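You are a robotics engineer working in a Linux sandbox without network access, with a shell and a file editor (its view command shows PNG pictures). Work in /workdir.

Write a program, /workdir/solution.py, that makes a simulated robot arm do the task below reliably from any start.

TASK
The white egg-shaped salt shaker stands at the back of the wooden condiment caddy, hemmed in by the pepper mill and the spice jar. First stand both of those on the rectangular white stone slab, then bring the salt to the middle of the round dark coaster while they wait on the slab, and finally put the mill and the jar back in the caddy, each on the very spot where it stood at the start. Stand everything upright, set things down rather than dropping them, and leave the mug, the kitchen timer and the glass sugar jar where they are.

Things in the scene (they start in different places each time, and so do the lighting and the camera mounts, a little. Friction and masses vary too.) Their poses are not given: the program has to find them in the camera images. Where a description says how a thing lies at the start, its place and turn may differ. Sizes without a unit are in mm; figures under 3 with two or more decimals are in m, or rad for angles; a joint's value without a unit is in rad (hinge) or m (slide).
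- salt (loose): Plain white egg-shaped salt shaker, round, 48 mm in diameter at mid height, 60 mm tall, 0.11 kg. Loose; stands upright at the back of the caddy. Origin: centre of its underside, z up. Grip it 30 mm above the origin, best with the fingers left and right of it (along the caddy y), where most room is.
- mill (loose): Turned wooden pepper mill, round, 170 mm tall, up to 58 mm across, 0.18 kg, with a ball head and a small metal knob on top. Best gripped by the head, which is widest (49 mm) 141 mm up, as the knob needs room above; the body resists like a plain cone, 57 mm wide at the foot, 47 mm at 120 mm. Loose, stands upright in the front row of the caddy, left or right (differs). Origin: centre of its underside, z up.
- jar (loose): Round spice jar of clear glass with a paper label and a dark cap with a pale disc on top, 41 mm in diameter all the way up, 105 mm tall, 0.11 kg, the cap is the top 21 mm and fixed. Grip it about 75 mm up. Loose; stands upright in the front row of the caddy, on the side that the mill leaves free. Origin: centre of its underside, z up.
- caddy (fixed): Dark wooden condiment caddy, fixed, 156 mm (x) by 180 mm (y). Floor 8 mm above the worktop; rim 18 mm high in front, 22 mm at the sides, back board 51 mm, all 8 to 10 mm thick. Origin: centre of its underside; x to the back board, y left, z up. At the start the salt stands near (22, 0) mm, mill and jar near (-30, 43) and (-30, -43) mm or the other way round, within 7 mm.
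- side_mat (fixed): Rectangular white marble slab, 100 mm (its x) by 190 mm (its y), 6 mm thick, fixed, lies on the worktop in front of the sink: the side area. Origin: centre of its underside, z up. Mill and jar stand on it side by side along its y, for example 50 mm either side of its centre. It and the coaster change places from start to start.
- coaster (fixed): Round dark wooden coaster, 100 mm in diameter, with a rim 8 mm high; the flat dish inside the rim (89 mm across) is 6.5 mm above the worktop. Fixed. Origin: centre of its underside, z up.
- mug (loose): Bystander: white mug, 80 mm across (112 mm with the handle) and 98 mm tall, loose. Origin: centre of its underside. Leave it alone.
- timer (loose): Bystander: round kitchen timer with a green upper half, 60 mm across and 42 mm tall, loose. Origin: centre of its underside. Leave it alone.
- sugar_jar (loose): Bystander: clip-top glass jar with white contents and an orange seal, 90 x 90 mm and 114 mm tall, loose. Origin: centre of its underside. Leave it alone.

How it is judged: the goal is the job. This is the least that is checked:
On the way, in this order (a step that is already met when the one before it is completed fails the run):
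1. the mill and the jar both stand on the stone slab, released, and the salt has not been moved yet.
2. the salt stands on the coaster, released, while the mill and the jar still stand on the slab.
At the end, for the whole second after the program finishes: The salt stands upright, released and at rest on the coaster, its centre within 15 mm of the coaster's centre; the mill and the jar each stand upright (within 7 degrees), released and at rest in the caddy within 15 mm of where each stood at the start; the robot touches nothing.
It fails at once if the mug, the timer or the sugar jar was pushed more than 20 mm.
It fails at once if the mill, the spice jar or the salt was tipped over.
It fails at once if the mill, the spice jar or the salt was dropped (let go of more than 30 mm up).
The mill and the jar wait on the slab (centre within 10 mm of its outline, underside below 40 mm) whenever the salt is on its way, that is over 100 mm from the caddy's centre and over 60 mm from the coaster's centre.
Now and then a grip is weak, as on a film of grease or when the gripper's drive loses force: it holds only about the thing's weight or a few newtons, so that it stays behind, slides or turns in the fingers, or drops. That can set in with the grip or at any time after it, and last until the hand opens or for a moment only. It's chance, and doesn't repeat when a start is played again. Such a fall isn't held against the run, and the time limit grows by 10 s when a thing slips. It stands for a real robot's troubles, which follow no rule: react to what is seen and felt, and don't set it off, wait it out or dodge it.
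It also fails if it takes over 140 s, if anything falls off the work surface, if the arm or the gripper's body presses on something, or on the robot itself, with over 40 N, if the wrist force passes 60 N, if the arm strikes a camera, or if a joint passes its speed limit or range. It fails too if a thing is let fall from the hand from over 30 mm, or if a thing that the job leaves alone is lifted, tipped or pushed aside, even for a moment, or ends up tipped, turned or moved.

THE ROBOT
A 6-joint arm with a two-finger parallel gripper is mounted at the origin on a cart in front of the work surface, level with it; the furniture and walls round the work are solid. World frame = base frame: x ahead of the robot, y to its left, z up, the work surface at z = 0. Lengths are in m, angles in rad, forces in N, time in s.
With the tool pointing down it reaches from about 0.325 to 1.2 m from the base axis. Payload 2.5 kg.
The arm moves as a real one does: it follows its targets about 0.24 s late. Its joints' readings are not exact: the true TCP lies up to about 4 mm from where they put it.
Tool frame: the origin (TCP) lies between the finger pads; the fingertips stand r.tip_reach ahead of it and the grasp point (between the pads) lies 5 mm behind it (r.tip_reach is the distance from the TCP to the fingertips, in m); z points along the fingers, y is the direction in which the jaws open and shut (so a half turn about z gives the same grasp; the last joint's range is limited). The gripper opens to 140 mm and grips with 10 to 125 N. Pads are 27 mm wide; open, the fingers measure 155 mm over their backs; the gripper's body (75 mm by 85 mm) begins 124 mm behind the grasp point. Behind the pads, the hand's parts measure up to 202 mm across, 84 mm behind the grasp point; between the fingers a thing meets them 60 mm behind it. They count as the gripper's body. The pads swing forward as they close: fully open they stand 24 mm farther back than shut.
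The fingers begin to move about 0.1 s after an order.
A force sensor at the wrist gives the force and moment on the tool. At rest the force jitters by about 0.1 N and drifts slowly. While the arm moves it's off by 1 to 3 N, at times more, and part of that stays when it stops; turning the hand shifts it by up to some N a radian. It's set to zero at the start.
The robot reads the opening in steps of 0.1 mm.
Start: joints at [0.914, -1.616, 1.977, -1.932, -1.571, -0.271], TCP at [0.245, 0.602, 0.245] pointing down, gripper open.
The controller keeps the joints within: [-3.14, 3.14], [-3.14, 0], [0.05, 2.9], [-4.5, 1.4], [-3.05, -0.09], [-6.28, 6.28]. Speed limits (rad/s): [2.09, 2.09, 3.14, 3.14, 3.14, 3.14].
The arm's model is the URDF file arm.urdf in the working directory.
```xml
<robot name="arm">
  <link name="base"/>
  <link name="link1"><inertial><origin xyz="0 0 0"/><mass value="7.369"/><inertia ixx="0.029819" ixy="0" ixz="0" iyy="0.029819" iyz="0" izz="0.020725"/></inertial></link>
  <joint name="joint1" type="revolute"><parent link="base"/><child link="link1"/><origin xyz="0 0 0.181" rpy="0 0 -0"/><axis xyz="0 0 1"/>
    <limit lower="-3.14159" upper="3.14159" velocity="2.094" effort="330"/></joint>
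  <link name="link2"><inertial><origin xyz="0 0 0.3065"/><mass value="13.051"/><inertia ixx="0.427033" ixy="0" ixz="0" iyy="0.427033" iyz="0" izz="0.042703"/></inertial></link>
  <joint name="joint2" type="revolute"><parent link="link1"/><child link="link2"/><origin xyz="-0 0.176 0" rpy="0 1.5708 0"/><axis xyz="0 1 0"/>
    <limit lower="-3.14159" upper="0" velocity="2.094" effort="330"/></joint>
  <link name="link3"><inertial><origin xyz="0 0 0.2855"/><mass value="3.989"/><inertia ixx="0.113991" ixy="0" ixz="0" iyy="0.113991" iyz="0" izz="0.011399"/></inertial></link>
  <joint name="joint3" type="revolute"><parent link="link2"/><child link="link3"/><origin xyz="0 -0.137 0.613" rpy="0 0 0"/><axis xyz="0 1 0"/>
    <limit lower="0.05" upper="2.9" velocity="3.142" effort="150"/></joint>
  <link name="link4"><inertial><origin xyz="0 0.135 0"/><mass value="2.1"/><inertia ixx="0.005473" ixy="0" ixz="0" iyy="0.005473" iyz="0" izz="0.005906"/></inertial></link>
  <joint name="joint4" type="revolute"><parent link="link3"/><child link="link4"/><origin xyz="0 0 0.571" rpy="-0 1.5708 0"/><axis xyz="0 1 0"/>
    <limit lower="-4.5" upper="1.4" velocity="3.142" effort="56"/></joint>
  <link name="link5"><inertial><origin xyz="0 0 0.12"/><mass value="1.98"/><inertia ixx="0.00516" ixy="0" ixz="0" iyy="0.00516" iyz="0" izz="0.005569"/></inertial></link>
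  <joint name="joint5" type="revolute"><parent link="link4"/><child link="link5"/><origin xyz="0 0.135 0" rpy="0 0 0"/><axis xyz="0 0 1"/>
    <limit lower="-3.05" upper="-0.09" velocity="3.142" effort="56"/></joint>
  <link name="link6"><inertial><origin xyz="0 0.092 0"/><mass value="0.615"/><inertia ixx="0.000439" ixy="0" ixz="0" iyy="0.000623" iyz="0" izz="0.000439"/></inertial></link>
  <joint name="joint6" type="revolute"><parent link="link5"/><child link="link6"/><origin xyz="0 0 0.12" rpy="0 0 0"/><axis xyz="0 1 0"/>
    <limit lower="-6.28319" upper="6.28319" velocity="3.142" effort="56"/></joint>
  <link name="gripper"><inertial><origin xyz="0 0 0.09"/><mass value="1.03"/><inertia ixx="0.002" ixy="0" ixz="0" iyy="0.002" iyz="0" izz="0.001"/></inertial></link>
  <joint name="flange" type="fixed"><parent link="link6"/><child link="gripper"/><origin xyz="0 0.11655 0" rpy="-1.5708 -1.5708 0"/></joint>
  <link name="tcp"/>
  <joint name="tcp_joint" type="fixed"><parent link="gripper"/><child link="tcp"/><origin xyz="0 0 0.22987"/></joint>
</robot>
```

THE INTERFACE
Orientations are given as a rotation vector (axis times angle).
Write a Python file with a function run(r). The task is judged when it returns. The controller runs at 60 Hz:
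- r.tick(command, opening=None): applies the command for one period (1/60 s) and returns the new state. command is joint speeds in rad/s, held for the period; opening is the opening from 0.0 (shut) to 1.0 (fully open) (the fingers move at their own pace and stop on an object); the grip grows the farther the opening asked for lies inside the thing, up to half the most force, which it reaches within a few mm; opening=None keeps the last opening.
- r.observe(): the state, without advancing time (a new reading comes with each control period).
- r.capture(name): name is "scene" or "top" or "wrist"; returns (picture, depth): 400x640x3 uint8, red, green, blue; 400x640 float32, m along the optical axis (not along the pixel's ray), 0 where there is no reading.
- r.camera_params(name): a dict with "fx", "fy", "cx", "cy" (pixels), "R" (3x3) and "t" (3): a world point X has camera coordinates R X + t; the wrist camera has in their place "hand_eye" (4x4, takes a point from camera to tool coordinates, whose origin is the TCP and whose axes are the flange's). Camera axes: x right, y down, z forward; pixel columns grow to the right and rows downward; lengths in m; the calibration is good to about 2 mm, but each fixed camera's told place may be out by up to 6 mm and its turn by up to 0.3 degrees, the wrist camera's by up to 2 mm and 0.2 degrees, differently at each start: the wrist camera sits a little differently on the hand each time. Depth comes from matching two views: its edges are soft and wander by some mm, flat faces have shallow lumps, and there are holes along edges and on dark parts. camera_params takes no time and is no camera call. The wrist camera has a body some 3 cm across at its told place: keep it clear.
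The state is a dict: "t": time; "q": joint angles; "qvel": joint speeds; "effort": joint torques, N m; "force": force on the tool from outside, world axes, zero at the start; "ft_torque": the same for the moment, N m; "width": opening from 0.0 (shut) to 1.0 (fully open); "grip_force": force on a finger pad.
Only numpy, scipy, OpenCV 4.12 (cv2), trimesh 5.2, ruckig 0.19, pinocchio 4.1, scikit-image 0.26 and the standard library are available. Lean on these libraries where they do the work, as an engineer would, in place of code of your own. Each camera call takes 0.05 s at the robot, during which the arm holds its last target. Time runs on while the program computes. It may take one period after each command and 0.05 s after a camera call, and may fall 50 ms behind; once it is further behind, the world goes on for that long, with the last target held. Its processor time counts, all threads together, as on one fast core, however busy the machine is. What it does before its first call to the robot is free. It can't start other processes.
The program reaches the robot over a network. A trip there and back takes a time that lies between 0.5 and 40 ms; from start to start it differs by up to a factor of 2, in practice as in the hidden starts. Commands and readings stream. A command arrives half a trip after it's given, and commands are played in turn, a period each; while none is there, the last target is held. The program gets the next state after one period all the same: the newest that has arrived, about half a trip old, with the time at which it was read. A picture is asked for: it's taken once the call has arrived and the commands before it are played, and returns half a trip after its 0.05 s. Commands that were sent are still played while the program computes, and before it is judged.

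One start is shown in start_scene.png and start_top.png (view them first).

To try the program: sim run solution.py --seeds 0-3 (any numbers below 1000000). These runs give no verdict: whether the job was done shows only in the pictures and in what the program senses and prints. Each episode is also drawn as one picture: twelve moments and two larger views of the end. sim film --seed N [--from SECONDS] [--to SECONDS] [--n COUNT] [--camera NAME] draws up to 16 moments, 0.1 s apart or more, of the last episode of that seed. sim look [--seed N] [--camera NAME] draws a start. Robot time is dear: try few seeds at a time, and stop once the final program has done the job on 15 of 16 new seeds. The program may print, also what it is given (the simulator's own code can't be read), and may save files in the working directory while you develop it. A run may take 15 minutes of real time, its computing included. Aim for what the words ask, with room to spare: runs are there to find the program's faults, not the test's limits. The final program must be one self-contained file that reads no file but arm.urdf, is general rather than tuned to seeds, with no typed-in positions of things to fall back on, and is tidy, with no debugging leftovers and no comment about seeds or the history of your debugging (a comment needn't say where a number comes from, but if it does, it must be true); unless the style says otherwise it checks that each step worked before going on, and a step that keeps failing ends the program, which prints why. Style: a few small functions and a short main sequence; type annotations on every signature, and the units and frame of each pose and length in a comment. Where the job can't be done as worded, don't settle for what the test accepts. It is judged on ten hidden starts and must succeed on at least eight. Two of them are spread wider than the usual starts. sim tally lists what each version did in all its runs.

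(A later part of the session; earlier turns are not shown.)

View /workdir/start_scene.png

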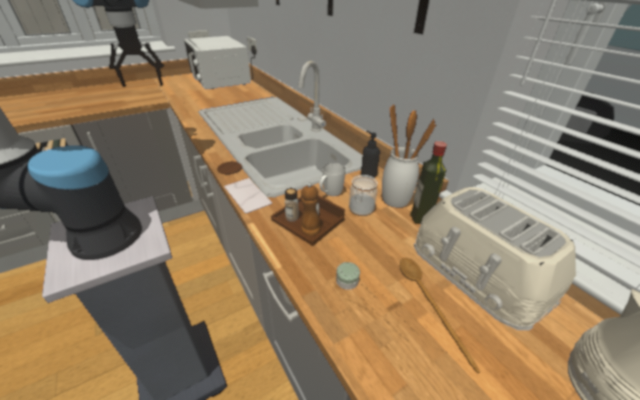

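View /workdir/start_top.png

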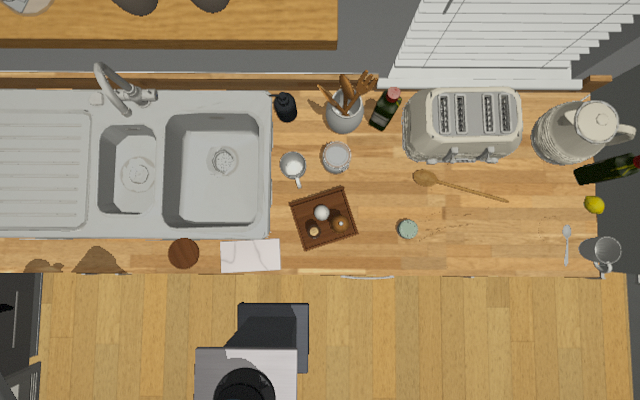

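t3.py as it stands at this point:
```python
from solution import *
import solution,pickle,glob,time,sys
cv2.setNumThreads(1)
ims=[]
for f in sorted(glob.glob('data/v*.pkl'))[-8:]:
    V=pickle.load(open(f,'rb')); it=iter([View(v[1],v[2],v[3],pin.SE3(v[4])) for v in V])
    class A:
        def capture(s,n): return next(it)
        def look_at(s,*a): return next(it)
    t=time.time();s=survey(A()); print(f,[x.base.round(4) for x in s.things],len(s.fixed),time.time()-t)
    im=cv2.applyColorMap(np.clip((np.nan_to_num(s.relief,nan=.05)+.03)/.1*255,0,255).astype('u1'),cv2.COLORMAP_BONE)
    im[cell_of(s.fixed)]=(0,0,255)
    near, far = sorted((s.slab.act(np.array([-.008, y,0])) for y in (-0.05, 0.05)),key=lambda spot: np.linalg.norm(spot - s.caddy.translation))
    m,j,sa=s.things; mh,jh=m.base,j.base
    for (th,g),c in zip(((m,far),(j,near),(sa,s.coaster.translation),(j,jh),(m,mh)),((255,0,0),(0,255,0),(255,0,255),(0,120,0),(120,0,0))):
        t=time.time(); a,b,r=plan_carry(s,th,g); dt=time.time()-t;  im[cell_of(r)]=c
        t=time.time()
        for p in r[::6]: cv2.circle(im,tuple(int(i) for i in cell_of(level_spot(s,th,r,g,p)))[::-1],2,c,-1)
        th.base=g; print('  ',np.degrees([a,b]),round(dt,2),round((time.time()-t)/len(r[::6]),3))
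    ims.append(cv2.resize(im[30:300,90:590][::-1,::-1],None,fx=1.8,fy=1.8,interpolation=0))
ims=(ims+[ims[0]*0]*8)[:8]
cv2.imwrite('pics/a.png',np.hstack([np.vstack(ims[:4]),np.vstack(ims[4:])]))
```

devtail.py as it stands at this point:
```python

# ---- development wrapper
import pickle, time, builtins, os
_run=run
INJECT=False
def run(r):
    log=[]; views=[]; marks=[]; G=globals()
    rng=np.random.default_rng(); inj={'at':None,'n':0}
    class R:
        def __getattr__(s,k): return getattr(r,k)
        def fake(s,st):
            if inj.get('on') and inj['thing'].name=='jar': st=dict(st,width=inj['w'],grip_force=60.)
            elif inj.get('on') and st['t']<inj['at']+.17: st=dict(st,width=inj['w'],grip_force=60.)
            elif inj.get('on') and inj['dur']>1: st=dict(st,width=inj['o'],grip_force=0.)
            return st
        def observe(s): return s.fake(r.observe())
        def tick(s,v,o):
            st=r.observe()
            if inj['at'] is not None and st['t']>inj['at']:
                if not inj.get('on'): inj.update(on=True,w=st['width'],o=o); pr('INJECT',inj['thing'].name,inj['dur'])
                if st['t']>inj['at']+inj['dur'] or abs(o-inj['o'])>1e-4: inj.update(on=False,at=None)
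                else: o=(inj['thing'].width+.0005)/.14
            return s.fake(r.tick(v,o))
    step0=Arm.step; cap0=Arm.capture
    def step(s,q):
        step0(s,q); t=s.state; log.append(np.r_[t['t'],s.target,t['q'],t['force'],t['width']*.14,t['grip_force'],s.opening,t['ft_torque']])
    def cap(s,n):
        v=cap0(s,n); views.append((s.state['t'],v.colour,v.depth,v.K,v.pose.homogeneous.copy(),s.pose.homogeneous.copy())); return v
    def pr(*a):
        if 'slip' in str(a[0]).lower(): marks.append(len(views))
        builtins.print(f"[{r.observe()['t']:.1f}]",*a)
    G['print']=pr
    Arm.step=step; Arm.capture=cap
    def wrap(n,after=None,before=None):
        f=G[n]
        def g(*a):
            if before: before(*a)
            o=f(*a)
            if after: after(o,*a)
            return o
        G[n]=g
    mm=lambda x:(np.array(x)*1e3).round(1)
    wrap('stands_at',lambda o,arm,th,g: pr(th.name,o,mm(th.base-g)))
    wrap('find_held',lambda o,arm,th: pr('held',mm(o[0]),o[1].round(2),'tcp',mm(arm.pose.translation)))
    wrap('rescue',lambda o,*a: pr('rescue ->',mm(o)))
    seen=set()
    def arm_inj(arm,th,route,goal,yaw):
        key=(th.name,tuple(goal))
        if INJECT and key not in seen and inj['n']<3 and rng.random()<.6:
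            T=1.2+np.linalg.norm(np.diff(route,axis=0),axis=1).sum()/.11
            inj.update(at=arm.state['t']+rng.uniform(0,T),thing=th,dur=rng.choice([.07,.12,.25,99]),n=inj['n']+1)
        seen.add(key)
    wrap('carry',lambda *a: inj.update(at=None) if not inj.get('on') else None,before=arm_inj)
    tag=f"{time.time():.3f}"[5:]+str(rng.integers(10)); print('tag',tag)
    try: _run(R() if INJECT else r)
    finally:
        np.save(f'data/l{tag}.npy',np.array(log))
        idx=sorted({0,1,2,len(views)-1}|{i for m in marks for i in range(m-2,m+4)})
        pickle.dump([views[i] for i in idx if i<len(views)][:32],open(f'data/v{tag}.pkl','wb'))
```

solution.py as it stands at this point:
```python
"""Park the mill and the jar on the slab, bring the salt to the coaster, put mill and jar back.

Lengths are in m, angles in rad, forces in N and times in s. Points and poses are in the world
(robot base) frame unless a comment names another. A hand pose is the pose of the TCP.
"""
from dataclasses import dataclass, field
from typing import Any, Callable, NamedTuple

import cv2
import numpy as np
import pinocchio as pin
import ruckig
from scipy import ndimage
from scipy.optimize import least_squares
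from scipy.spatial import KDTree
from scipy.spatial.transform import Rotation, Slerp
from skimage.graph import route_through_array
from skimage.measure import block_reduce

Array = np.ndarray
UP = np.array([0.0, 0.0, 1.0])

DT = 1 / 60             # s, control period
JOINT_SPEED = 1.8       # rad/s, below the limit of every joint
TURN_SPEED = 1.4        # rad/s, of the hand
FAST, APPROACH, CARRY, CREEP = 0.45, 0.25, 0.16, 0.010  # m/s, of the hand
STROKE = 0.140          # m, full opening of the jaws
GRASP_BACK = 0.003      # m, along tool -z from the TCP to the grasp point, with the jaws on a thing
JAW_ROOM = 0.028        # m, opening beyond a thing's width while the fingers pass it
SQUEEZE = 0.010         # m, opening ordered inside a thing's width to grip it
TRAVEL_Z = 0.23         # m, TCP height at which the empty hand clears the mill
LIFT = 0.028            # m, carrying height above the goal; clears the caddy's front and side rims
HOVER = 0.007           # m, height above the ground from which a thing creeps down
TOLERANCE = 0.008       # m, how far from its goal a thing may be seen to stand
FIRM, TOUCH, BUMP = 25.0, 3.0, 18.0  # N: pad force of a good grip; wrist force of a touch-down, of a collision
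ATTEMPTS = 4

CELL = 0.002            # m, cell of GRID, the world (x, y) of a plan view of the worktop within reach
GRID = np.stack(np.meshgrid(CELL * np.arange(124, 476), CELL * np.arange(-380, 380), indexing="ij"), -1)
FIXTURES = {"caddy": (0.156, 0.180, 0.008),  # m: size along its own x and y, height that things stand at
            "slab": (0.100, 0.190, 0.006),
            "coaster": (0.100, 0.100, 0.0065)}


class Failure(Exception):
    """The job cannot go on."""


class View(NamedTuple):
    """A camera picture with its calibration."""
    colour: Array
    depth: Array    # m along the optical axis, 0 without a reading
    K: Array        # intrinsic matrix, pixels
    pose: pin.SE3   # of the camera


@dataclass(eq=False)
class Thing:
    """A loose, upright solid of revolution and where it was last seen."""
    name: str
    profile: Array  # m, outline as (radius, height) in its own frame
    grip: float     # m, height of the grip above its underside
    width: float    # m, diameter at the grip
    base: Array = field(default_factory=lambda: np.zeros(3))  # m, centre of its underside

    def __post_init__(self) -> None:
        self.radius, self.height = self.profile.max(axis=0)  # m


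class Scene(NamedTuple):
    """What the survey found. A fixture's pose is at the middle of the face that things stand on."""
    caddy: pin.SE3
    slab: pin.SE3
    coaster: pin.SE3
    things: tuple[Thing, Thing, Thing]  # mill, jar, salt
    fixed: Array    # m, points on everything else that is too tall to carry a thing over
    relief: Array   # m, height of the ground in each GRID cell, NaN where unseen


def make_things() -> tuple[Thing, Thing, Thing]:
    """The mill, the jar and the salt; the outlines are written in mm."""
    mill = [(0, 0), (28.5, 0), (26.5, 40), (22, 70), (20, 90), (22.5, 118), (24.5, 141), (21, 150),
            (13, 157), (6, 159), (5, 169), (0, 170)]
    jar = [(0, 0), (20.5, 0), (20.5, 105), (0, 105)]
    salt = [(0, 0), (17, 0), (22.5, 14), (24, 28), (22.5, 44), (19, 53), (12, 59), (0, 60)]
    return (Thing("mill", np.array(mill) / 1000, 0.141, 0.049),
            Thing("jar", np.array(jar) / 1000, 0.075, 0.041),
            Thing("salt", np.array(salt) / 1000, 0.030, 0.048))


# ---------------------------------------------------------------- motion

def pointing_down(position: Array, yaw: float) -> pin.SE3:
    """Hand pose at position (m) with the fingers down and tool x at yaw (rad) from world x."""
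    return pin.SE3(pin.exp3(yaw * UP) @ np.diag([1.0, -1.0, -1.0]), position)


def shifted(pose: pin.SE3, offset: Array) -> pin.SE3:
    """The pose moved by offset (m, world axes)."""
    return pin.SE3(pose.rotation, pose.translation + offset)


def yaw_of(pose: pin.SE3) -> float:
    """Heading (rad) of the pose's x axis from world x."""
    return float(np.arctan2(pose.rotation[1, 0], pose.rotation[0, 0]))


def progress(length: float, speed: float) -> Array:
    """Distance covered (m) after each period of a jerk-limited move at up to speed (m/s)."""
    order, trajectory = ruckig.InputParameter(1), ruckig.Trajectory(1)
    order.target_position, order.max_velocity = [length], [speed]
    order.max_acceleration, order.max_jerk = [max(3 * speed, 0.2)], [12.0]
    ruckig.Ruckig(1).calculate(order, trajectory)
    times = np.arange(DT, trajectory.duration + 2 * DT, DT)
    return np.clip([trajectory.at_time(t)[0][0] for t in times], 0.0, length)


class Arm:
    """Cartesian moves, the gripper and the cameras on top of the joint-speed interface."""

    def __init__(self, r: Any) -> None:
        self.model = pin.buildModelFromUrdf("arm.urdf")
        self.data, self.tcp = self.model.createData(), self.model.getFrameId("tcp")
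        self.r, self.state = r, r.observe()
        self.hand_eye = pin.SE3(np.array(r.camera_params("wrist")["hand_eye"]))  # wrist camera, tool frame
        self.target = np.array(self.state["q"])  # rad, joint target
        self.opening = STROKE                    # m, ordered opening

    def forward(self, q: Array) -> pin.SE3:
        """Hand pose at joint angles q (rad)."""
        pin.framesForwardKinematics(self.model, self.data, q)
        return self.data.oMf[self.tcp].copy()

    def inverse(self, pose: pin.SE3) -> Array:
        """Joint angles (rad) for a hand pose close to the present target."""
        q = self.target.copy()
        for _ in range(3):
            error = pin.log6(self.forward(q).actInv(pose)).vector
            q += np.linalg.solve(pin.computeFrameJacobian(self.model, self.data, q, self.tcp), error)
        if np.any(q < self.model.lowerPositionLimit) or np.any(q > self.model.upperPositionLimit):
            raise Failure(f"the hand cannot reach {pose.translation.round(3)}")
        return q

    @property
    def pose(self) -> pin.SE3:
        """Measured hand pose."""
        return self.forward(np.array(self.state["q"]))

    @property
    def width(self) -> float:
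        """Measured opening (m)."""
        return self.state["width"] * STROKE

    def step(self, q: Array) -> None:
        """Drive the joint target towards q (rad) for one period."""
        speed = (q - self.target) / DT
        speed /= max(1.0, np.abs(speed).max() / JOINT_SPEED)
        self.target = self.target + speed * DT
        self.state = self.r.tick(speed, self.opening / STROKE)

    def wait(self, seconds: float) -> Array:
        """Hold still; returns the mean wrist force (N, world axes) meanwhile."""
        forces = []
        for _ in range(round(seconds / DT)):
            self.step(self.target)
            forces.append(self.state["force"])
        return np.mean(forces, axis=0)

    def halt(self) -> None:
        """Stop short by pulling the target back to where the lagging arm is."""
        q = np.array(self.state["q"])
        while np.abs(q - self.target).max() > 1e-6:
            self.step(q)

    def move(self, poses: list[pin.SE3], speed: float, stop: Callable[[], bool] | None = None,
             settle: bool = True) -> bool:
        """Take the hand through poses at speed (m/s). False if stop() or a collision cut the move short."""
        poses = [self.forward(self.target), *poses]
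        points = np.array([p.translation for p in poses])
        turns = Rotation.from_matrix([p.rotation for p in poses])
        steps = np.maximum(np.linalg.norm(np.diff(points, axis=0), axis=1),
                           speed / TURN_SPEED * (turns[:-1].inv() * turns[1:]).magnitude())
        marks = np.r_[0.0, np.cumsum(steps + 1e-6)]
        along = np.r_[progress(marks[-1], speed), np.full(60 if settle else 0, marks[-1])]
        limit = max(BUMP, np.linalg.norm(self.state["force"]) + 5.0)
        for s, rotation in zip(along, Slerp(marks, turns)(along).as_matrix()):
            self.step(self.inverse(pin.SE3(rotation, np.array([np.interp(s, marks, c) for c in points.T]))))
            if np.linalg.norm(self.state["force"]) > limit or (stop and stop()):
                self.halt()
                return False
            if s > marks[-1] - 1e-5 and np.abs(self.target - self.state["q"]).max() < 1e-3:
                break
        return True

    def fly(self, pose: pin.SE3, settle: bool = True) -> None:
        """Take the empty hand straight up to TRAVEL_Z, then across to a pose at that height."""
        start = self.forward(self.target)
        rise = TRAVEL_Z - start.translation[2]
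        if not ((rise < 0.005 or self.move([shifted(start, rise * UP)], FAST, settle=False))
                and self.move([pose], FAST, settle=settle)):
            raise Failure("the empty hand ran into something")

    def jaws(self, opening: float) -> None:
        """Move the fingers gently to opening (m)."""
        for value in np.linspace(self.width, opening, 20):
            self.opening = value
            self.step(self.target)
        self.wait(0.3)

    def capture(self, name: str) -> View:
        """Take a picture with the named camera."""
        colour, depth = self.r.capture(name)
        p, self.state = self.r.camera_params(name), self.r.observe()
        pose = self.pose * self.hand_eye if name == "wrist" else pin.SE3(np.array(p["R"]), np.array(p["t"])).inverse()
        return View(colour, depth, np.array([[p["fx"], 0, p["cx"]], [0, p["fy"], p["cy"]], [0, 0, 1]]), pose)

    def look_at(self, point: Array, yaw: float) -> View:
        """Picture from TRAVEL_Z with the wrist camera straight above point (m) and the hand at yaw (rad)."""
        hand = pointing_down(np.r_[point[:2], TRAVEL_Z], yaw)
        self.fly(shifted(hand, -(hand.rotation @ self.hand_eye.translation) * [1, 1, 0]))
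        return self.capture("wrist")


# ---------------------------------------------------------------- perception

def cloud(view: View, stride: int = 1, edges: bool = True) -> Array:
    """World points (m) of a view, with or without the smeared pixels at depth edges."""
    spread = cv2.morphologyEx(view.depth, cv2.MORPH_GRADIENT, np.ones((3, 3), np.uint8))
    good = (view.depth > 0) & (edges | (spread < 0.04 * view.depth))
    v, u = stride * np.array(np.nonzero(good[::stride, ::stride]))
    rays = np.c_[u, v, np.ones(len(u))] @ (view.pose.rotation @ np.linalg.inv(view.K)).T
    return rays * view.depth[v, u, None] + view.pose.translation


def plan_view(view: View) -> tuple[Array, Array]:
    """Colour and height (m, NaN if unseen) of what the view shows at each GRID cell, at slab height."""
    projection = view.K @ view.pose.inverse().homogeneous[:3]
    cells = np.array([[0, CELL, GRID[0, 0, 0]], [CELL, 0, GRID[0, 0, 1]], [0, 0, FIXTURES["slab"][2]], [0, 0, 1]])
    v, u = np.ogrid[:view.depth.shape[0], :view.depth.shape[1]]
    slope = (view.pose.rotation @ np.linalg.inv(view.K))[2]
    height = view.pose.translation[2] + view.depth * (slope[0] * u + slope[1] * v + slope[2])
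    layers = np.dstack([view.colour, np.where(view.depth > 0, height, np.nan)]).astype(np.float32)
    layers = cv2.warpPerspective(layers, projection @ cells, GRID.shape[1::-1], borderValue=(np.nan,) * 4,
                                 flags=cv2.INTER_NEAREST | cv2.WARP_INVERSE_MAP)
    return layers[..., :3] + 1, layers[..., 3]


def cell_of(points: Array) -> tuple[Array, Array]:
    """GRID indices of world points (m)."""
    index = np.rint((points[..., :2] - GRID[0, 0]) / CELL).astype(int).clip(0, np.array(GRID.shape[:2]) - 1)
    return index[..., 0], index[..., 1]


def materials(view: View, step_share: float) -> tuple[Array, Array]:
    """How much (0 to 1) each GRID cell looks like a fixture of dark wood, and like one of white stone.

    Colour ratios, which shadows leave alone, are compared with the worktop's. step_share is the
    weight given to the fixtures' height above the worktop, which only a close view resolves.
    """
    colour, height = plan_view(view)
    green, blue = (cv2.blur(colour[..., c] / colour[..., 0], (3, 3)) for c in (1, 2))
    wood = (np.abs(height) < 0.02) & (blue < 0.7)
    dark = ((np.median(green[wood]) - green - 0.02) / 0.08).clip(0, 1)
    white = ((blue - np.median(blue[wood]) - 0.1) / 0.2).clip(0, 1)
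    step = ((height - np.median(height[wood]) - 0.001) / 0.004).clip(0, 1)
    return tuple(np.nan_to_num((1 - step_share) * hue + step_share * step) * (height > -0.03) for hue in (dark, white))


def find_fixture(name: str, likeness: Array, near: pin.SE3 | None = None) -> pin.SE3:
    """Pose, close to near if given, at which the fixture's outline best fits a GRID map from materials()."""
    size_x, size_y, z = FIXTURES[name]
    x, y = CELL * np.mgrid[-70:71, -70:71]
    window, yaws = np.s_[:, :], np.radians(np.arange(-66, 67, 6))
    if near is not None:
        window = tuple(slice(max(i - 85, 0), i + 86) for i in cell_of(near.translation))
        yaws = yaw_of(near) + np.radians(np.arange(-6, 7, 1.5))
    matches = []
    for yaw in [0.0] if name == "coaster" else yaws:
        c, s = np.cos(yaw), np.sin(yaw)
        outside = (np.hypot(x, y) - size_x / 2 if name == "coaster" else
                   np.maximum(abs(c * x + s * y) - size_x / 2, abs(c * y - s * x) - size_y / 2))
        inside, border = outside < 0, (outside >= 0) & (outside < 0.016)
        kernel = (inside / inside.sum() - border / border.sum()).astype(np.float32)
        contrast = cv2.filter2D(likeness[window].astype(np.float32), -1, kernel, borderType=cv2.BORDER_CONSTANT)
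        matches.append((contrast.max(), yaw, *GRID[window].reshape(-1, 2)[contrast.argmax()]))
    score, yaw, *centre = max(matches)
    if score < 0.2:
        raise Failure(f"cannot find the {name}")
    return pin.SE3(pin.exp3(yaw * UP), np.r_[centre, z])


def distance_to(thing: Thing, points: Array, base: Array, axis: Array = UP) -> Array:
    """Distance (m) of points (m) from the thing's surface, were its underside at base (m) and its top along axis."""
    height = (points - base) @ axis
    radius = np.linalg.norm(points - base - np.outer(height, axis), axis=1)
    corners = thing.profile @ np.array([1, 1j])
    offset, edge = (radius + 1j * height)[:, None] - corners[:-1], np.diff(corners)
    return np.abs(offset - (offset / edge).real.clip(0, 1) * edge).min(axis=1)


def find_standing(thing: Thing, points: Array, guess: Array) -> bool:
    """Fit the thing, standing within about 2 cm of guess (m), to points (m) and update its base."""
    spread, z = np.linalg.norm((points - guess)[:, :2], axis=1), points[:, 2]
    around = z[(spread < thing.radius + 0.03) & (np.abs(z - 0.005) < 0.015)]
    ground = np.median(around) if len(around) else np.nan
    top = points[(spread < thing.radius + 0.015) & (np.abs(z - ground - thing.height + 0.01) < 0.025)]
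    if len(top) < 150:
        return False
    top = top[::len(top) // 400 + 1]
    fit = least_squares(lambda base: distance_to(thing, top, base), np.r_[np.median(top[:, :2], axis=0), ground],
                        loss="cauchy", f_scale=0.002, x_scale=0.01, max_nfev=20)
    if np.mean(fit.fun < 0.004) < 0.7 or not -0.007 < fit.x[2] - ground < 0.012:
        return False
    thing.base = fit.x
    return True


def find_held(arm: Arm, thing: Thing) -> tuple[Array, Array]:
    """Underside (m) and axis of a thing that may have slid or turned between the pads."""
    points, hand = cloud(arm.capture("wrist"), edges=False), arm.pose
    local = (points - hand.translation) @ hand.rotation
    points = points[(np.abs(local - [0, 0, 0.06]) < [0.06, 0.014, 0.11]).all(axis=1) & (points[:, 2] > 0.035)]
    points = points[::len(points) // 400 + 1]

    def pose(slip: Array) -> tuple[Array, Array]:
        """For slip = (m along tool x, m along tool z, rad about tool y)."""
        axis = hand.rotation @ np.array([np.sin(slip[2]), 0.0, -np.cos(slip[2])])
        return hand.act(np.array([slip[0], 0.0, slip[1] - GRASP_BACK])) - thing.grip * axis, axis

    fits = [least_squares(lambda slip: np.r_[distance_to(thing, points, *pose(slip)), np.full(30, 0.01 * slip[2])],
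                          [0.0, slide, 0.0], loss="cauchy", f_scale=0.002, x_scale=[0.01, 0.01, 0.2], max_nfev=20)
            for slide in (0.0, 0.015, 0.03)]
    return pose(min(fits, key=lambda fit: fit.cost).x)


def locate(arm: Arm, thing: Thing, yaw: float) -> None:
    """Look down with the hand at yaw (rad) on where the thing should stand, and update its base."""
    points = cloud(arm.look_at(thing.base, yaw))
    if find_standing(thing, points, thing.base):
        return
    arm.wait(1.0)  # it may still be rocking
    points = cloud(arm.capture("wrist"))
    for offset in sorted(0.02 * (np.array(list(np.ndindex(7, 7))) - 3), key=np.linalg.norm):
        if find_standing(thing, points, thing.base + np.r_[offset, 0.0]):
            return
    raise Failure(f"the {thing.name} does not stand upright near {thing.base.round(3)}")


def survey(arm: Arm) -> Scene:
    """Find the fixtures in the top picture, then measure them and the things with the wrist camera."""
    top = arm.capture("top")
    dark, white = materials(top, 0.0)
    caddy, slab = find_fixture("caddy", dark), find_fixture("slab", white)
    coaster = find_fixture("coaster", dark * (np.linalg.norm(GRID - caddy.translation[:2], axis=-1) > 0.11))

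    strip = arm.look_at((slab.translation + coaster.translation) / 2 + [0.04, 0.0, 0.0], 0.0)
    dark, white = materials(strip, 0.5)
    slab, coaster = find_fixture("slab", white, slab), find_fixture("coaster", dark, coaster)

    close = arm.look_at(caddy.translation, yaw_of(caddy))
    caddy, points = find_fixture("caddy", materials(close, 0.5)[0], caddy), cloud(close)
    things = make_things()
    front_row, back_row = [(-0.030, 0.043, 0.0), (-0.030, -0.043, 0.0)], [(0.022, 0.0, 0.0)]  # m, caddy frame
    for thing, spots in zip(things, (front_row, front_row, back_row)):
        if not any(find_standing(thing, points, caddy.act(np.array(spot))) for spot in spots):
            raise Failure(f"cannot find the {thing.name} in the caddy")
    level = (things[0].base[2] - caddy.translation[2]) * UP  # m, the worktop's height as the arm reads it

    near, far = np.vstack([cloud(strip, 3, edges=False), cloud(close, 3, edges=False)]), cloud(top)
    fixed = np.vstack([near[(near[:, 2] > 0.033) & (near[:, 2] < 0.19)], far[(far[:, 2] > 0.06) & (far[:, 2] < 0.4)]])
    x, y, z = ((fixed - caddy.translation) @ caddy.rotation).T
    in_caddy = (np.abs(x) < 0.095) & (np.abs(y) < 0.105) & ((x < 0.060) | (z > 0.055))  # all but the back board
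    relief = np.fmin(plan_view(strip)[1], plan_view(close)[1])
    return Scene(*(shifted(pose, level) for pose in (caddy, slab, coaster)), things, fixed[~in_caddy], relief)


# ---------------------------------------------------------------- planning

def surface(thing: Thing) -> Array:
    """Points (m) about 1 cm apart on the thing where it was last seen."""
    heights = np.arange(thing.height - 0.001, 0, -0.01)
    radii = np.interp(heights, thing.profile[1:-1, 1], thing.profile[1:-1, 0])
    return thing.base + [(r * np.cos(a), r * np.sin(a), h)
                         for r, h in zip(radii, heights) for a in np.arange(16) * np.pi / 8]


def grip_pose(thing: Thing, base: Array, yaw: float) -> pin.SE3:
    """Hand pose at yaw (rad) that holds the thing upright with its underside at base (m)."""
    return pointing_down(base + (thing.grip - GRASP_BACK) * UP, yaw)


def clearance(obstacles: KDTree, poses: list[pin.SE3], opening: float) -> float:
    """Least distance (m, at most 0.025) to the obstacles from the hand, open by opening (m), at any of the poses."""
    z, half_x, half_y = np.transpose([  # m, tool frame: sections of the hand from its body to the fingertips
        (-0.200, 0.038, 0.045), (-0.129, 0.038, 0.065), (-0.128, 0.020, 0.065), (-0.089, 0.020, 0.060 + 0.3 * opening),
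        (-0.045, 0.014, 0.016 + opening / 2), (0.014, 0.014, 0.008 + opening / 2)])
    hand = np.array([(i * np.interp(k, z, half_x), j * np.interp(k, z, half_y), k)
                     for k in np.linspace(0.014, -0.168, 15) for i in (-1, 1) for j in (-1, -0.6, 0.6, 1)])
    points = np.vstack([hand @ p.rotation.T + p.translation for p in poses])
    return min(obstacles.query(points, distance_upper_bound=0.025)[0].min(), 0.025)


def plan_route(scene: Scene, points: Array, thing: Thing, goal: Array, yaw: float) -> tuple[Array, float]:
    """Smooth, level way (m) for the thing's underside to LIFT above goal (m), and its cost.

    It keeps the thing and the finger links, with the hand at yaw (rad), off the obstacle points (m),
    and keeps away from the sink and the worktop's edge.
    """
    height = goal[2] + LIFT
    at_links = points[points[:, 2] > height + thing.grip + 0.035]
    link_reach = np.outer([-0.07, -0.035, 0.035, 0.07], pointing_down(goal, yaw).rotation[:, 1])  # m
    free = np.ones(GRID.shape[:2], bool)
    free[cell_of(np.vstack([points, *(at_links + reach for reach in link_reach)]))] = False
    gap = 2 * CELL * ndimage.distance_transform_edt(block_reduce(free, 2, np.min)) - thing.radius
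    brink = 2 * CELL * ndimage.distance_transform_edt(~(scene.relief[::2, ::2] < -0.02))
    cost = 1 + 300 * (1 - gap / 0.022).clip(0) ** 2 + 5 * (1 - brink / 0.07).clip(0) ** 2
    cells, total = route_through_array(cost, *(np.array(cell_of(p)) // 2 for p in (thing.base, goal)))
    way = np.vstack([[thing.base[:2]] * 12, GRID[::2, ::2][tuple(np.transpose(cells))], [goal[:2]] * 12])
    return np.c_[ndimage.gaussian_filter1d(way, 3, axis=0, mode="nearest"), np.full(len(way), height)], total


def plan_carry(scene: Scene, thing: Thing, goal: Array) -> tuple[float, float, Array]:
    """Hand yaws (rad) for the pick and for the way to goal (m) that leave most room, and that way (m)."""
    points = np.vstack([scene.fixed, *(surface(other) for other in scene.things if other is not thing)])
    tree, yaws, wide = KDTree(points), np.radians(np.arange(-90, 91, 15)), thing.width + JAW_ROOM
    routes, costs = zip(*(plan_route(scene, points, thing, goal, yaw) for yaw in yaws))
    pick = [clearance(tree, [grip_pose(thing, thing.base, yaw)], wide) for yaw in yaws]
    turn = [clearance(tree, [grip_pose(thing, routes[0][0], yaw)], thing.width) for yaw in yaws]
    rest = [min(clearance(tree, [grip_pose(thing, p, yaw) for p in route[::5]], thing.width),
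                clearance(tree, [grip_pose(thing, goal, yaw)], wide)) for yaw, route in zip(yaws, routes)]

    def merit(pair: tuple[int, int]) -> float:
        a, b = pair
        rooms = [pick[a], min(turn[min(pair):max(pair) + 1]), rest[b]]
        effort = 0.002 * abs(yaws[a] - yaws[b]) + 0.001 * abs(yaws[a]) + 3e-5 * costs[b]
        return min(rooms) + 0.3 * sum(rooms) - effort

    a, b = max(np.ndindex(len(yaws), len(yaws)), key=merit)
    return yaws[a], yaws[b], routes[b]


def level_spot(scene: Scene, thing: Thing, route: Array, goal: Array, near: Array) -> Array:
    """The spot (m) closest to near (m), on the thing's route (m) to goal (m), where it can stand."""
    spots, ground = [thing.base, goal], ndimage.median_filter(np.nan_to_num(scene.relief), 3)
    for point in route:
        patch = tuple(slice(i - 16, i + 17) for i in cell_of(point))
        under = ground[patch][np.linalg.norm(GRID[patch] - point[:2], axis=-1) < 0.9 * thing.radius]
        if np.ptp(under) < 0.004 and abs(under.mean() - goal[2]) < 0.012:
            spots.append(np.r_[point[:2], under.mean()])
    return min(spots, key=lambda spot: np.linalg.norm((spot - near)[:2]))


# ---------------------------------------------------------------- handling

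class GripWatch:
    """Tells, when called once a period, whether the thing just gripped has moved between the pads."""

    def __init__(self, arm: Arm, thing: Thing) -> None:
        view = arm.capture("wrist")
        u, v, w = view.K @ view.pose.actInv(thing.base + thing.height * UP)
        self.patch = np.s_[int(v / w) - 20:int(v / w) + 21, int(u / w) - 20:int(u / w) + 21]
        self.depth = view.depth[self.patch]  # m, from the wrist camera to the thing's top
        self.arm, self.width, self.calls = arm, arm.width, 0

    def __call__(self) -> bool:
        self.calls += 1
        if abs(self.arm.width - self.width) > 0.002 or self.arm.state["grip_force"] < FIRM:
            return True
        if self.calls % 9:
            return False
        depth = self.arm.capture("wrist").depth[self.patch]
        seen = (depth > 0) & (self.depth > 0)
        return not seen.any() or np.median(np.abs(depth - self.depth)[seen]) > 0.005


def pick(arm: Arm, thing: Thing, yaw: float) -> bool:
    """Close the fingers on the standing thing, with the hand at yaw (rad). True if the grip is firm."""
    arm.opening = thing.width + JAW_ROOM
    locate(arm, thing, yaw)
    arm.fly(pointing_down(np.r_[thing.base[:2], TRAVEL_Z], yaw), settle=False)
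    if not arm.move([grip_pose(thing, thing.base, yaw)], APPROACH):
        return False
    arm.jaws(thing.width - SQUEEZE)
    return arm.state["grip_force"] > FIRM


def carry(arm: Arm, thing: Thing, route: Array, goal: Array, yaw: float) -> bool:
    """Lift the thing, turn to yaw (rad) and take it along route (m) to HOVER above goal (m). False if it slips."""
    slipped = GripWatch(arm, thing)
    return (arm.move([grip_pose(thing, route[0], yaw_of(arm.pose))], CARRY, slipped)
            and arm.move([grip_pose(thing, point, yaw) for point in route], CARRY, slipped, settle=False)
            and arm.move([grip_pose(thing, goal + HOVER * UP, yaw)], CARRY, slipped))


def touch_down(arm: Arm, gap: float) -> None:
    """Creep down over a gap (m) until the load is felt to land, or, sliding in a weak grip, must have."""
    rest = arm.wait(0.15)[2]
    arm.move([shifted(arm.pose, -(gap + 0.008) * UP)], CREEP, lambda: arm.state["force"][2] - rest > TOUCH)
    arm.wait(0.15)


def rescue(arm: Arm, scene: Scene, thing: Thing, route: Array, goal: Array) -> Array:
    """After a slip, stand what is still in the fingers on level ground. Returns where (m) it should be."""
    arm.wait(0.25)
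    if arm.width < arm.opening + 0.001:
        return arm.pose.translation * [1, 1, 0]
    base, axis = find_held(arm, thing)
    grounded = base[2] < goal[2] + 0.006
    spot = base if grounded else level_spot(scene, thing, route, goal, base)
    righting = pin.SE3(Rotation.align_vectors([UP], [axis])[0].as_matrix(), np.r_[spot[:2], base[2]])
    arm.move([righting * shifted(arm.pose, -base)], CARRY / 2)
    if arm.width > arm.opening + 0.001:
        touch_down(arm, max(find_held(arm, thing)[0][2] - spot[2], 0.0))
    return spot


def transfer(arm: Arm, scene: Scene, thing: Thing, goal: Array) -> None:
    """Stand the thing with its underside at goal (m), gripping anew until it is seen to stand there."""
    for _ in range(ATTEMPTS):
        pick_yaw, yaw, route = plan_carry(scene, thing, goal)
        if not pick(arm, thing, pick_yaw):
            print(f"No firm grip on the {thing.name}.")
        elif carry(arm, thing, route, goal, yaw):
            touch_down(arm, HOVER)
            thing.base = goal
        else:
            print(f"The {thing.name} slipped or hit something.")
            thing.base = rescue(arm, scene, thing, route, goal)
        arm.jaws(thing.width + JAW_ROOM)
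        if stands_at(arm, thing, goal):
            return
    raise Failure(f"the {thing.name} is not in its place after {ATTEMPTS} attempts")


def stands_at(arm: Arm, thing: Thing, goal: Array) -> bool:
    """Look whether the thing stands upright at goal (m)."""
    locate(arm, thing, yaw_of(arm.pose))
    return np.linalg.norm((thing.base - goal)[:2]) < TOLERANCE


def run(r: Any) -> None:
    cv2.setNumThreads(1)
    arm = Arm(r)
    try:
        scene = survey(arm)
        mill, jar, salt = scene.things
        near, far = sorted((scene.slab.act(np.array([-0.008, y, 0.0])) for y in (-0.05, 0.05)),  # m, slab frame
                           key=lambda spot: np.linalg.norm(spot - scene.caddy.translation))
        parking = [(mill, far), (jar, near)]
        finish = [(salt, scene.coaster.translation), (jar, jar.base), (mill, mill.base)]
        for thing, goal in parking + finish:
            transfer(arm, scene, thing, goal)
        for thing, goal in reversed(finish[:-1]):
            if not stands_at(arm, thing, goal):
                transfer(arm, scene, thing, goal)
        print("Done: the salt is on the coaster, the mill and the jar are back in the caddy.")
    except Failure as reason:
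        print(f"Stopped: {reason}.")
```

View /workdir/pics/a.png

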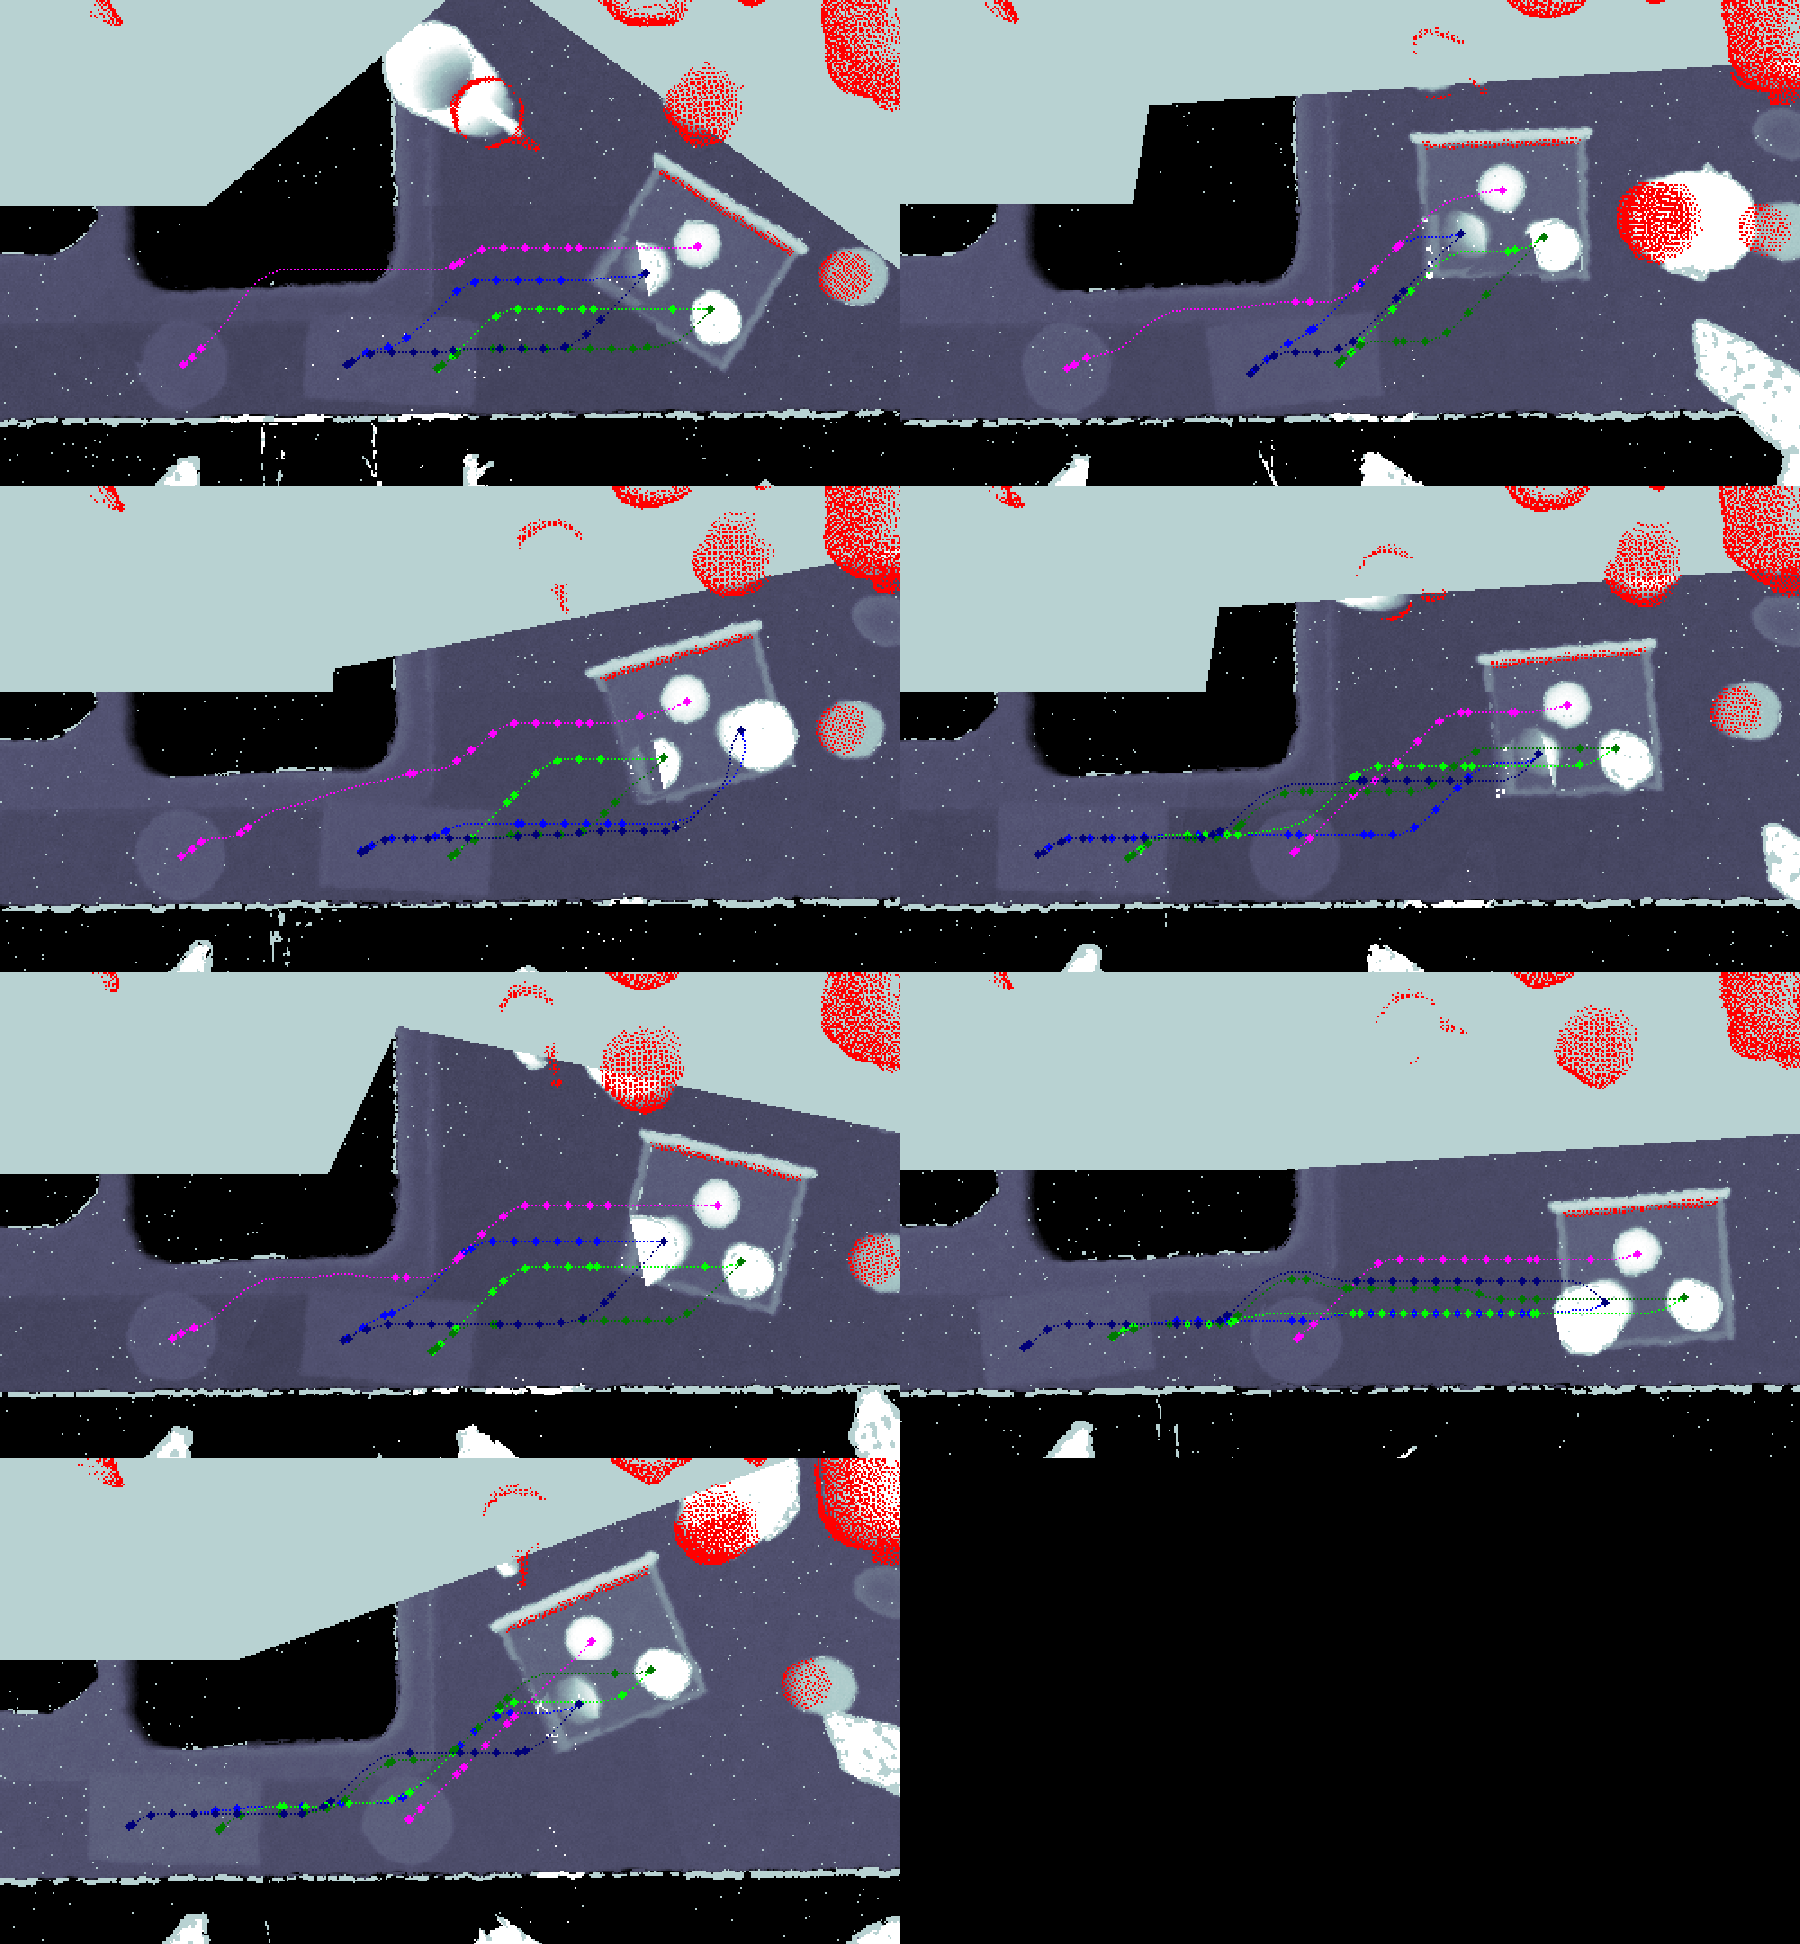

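```bash
cd /workdir; python - <<'E'
s=open('solution.py').read()
def rep(a,b):
    global s
    assert a in s,a
    s=s.replace(a,b)
rep('5 * (1 - brink / 0.07).clip(0) ** 2','5 * (1 - brink / 0.07).clip(0) ** 2 + 20 * (brink < 0.005)')
a=s.index('    near, far = np.vstack'); b=s.index('    relief = np.fmin')
s=s[:a]+'''    near, far = np.vstack([cloud(strip, 3, edges=False), cloud(close, 3, edges=False)]), cloud(top)
    fixed = np.vstack([outside_caddy(near[near[:, 2] < 0.19], caddy, 0.06),  # below the fingers; keeps the back board
                       outside_caddy(far[far[:, 2] < 0.4], caddy, 0.10)])
'''+s[b:]
rep('things, fixed[~in_caddy], relief)','things,\n                 fixed[fixed[:, 2] > 0.034], relief)')
rep('def survey(','''def outside_caddy(points: Array, caddy: pin.SE3, back: float) -> Array:
    """The points (m) that are not in or over the caddy, up to back (m along the caddy's x)."""
    x, y, _ = ((points - caddy.translation) @ caddy.rotation).T
    return points[(x < -0.095) | (x > back) | (np.abs(y) > 0.105)]


def survey(''')
a=s.index('def level_spot'); b=s.index('# ---------------------------------------------------------------- handling')
s=s[:a]+'''def way_to_level_ground(scene: Scene, thing: Thing, route: Array, start: Array) -> Array:
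    """The stretch of route (m) from start (m) to the nearest spot where the thing can stand."""
    level, ground = [0, len(route) - 1], ndimage.median_filter(np.nan_to_num(scene.relief), 3)
    for index, point in enumerate(route):
        patch = tuple(slice(i - 16, i + 17) for i in cell_of(point))
        under = ground[patch][np.linalg.norm(GRID[patch] - point[:2], axis=-1) < 0.8 * thing.radius]
        if np.ptp(under) < 0.004 and abs(point[2] - LIFT - under.mean()) < 0.012:
            level.append(index)
    distance = np.linalg.norm((route - start)[:, :2], axis=1)
    here, there = distance.argmin(), min(level, key=lambda index: distance[index])
    return route[np.linspace(here, there, abs(there - here) + 1).round().astype(int)]


'''+s[b:]
a=s.index('def rescue'); b=s.index('def transfer')
s=s[:a]+'''def rescue(arm: Arm, scene: Scene, thing: Thing, route: Array) -> Array:
    """After a slip on route (m), stand what the fingers still hold on level ground. Returns about where it is (m)."""
    arm.wait(0.25)
    if not arm.empty():
        base, axis = find_held(arm, thing)
        way = way_to_level_ground(scene, thing, route, base)
        if base[2] < route[0, 2] - LIFT + 0.006 or np.linalg.norm((way[-1] - base)[:2]) < 0.005:
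            way = [base]  # it is on the ground already, or right above a level spot
        righting, hand = Rotation.align_vectors([UP], [axis])[0].as_matrix(), shifted(arm.pose, -base)
        arm.move([pin.SE3(righting, point) * hand for point in way], CARRY / 2, arm.empty)
    if not arm.empty():
        touch_down(arm, max(find_held(arm, thing)[0][2], 0.0))
    return arm.pose.translation * [1, 1, 0]


'''+s[b:]
rep('rescue(arm, scene, thing, route, goal)','rescue(arm, scene, thing, route)')
rep('''    def step(self''','''    def empty(self) -> bool:
        """Whether the fingers have reached the ordered opening, with nothing to stop them."""
        return self.width < self.opening + 0.001

    def step(self''')
open('solution.py','w').write(s)
E
sed -i 's/level_spot(s,th,r,g,p)/way_to_level_ground(s,th,r,p)[-1]/' t3.py; python t3.py | grep -A3 14359.503
sed 's/^INJECT=False/INJECT=True/' devtail.py | cat solution.py - > inj.py; time sim run inj.py --seeds 10-13
```

```text
data/v14359.503.pkl [array([ 0.5443, -0.2988,  0.0095]), array([ 0.5032, -0.3709,  0.0097]), array([ 0.5738, -0.3557,  0.0087])] 56007 0.6873717308044434
   [0. 0.] 0.2 0.022
   [45. 45.] 0.28 0.022
   [-30.   0.] 0.33 0.025
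seed 10: stopped at 51.44 s: the force at the wrist passed 60 N (51.44 s, 1.96 s of it while the program computed)
  peaks (forces smoothed over 0.04 s; joint_speed as a share of its limit): {'wrist_N': 60.51, 'joint_speed': 0.53}
  printed:
    [0.0] tag 15187.7493
    [19.9] mill True [ 0.4 -0.3 -0.2]
    [36.2] jar True [-2.7  2.2 -0.4]
    [44.2] INJECT salt 0.25
    [44.4] The salt slipped or hit something.
    [44.7] rescue -> [ 572.3 -238.3    0. ]
    [47.4] salt False [ 132.5 -449.    -7.9]
seed 11: ran (102.32 s, 3.11 s of it while the program computed)
  peaks (forces smoothed over 0.04 s; joint_speed as a share of its limit): {'wrist_N': 55.65, 'joint_speed': 0.59}
  printed:
    [0.0] tag 15187.7288
    [20.1] mill True [ 0.  -0.9  0.2]
    [37.2] jar True [ 1.   0.7 -0.2]
    [42.8] INJECT salt 0.25
    [43.0] The salt slipped or hit something.
    [43.3] held [ 526.5 -228.5    7.6] [-0.  0.  1.] tcp [ 527.1 -228.3   45.6]
    [43.5] held [ 527.6 -229.1    7.8] [-0.02  0.    1.  ] tcp [ 527.8 -228.9   45.6]
    [44.2] rescue -> [ 529.2 -230.     0. ]
    [46.9] salt False [ 8.170e+01 -2.169e+02  2.000e-01]
    [60.2] salt True [ 0.  -1.2 -0.3]
    [67.0] INJECT jar 0.25
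    [67.3] The jar slipped or hit something.
    [67.7] held [454.3 148.1   7. ] [-0.01 -0.01  1.  ] tcp [452.1 146.1 109.2]
    [68.4] held [454.8 148.6   7.2] [-0.01 -0.01  1.  ] tcp [453.5 147.3 109.4]
    [69.0] rescue -> [454.  147.2   0. ]
    [71.6] jar False [-21.1 416.7  -2.3]
    [87.7] jar True [ 0.4 -0.3 -0.2]
    [96.7] INJECT mill 0.12
    [96.8] The mill slipped or hit something.
    [97.1] rescue -> [463.2  76.7   0. ]
    [101.0] Stopped: the mill does not stand upright near [0.463 0.077 0.   ].
seed 12: ran (112.36 s, 2.98 s of it while the program computed)
  peaks (forces smoothed over 0.04 s; joint_speed as a share of its limit): {'wrist_N': 19.64, 'joint_speed': 0.57}
  printed:
    [0.0] tag 15187.7383
    [9.7] INJECT mill 0.12
    [9.9] The mill slipped or hit something.
    [10.2] rescue -> [ 515.4 -192.     0. ]
    [12.6] mill False [  70.8 -239.3    2.3]
    [25.1] mill True [0.3 0.1 0. ]
    [31.6] INJECT jar 0.07
    [31.8] The jar slipped or hit something.
    [32.1] held [ 512.3 -273.9   23.4] [-0.01 -0.01  1.  ] tcp [ 512.4 -273.8  109. ]
    [32.8] held [ 512.2 -273.9   23.4] [0. 0. 1.] tcp [ 512.9 -273.2  109. ]
    [34.6] rescue -> [ 513.4 -273.7    0. ]
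    [37.3] jar False [  74.  -221.5    2. ]
    [50.5] jar True [-0.4  0.9 -0.3]
    [67.5] salt True [0.2 1.1 0.3]
    [74.2] INJECT jar 0.12
    [74.3] The jar slipped or hit something.
    [74.7] held [438.3 -53.7  11.7] [-0. -0.  1.] tcp [438.4 -53.7 111.1]
    [75.2] held [438.6 -53.1  11.6] [-0.01 -0.01  1.  ] tcp [438.3 -53.4 111. ]
    [76.0] rescue -> [439.2 -53.9   0. ]
    [78.7] jar False [-76.7 222.8  -2.3]
    [93.6] jar True [0.6 1.9 0.1]
    [107.5] mill True [ 0.3 -0.1  0.1]
    [108.7] jar True [ 0.  -0.3 -0.1]
    [111.0] salt True [-0.1  1.4  0.1]
    [111.0] Done: the salt is on the coaster, the mill and the jar are back in the caddy.
seed 13: ran (124.31 s, 2.98 s of it while the program computed)
  peaks (forces smoothed over 0.04 s; joint_speed as a share of its limit): {'wrist_N': 19.17, 'joint_speed': 0.57}
  printed:
    [0.0] tag 15187.6885
    [11.2] INJECT mill 0.25
    [11.4] The mill slipped or hit something.
    [11.7] held [ 521.6 -303.3   26. ] [0.02 0.   1.  ] tcp [ 524.9 -303.3  176.3]
    [13.1] held [ 528.2 -330.4   37.6] [ 0. -0.  1.] tcp [ 528.2 -330.4  188. ]
    [16.3] rescue -> [ 528.8 -330.9    0. ]
    [18.8] mill False [  86.9 -384.     2.2]
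    [33.0] mill True [ 0.1 -0.4  0.1]
    [38.8] INJECT jar 99.0
    [39.3] The jar slipped or hit something.
    [39.6] held [ 512.  -418.7   11.5] [-0. -0.  1.] tcp [ 511.8 -418.9  103.1]
    [40.1] held [ 512.1 -418.7   12.1] [-0. -0.  1.] tcp [ 512.  -418.8  102.9]
    [42.8] rescue -> [ 512.  -418.7    0. ]
    [45.5] jar False [  76.8 -368.2    2.6]
    [60.0] jar True [-0.6 -1.3  0.2]
    [78.8] salt True [-0.3 -0.   0.7]
    [95.0] jar True [-0.3 -0.4 -0.2]
    [104.1] INJECT mill 0.12
    [104.3] The mill slipped or hit something.
    [104.6] rescue -> [ 460.2 -185.1    0. ]
    [107.1] mill False [-71.4 133.   -7.8]
    [119.1] mill True [0.6 0.7 0.3]
    [120.4] jar True [-1.2 -2.3 -0.1]
    [123.0] salt True [-0.2 -0.5  0.6]
    [123.0] Done: the salt is on the coaster, the mill and the jar are back in the caddy.
seed 10 drawn, picture: /workdir/pics/film_22_10.png
seed 11 drawn, picture: /workdir/pics/film_22_11.png
seed 12 drawn, picture: /workdir/pics/film_22_12.png
seed 13 drawn, picture: /workdir/pics/film_22_13.png
4 run

real	3m8.416s
user	0m0.022s
sys	0m0.004s
```

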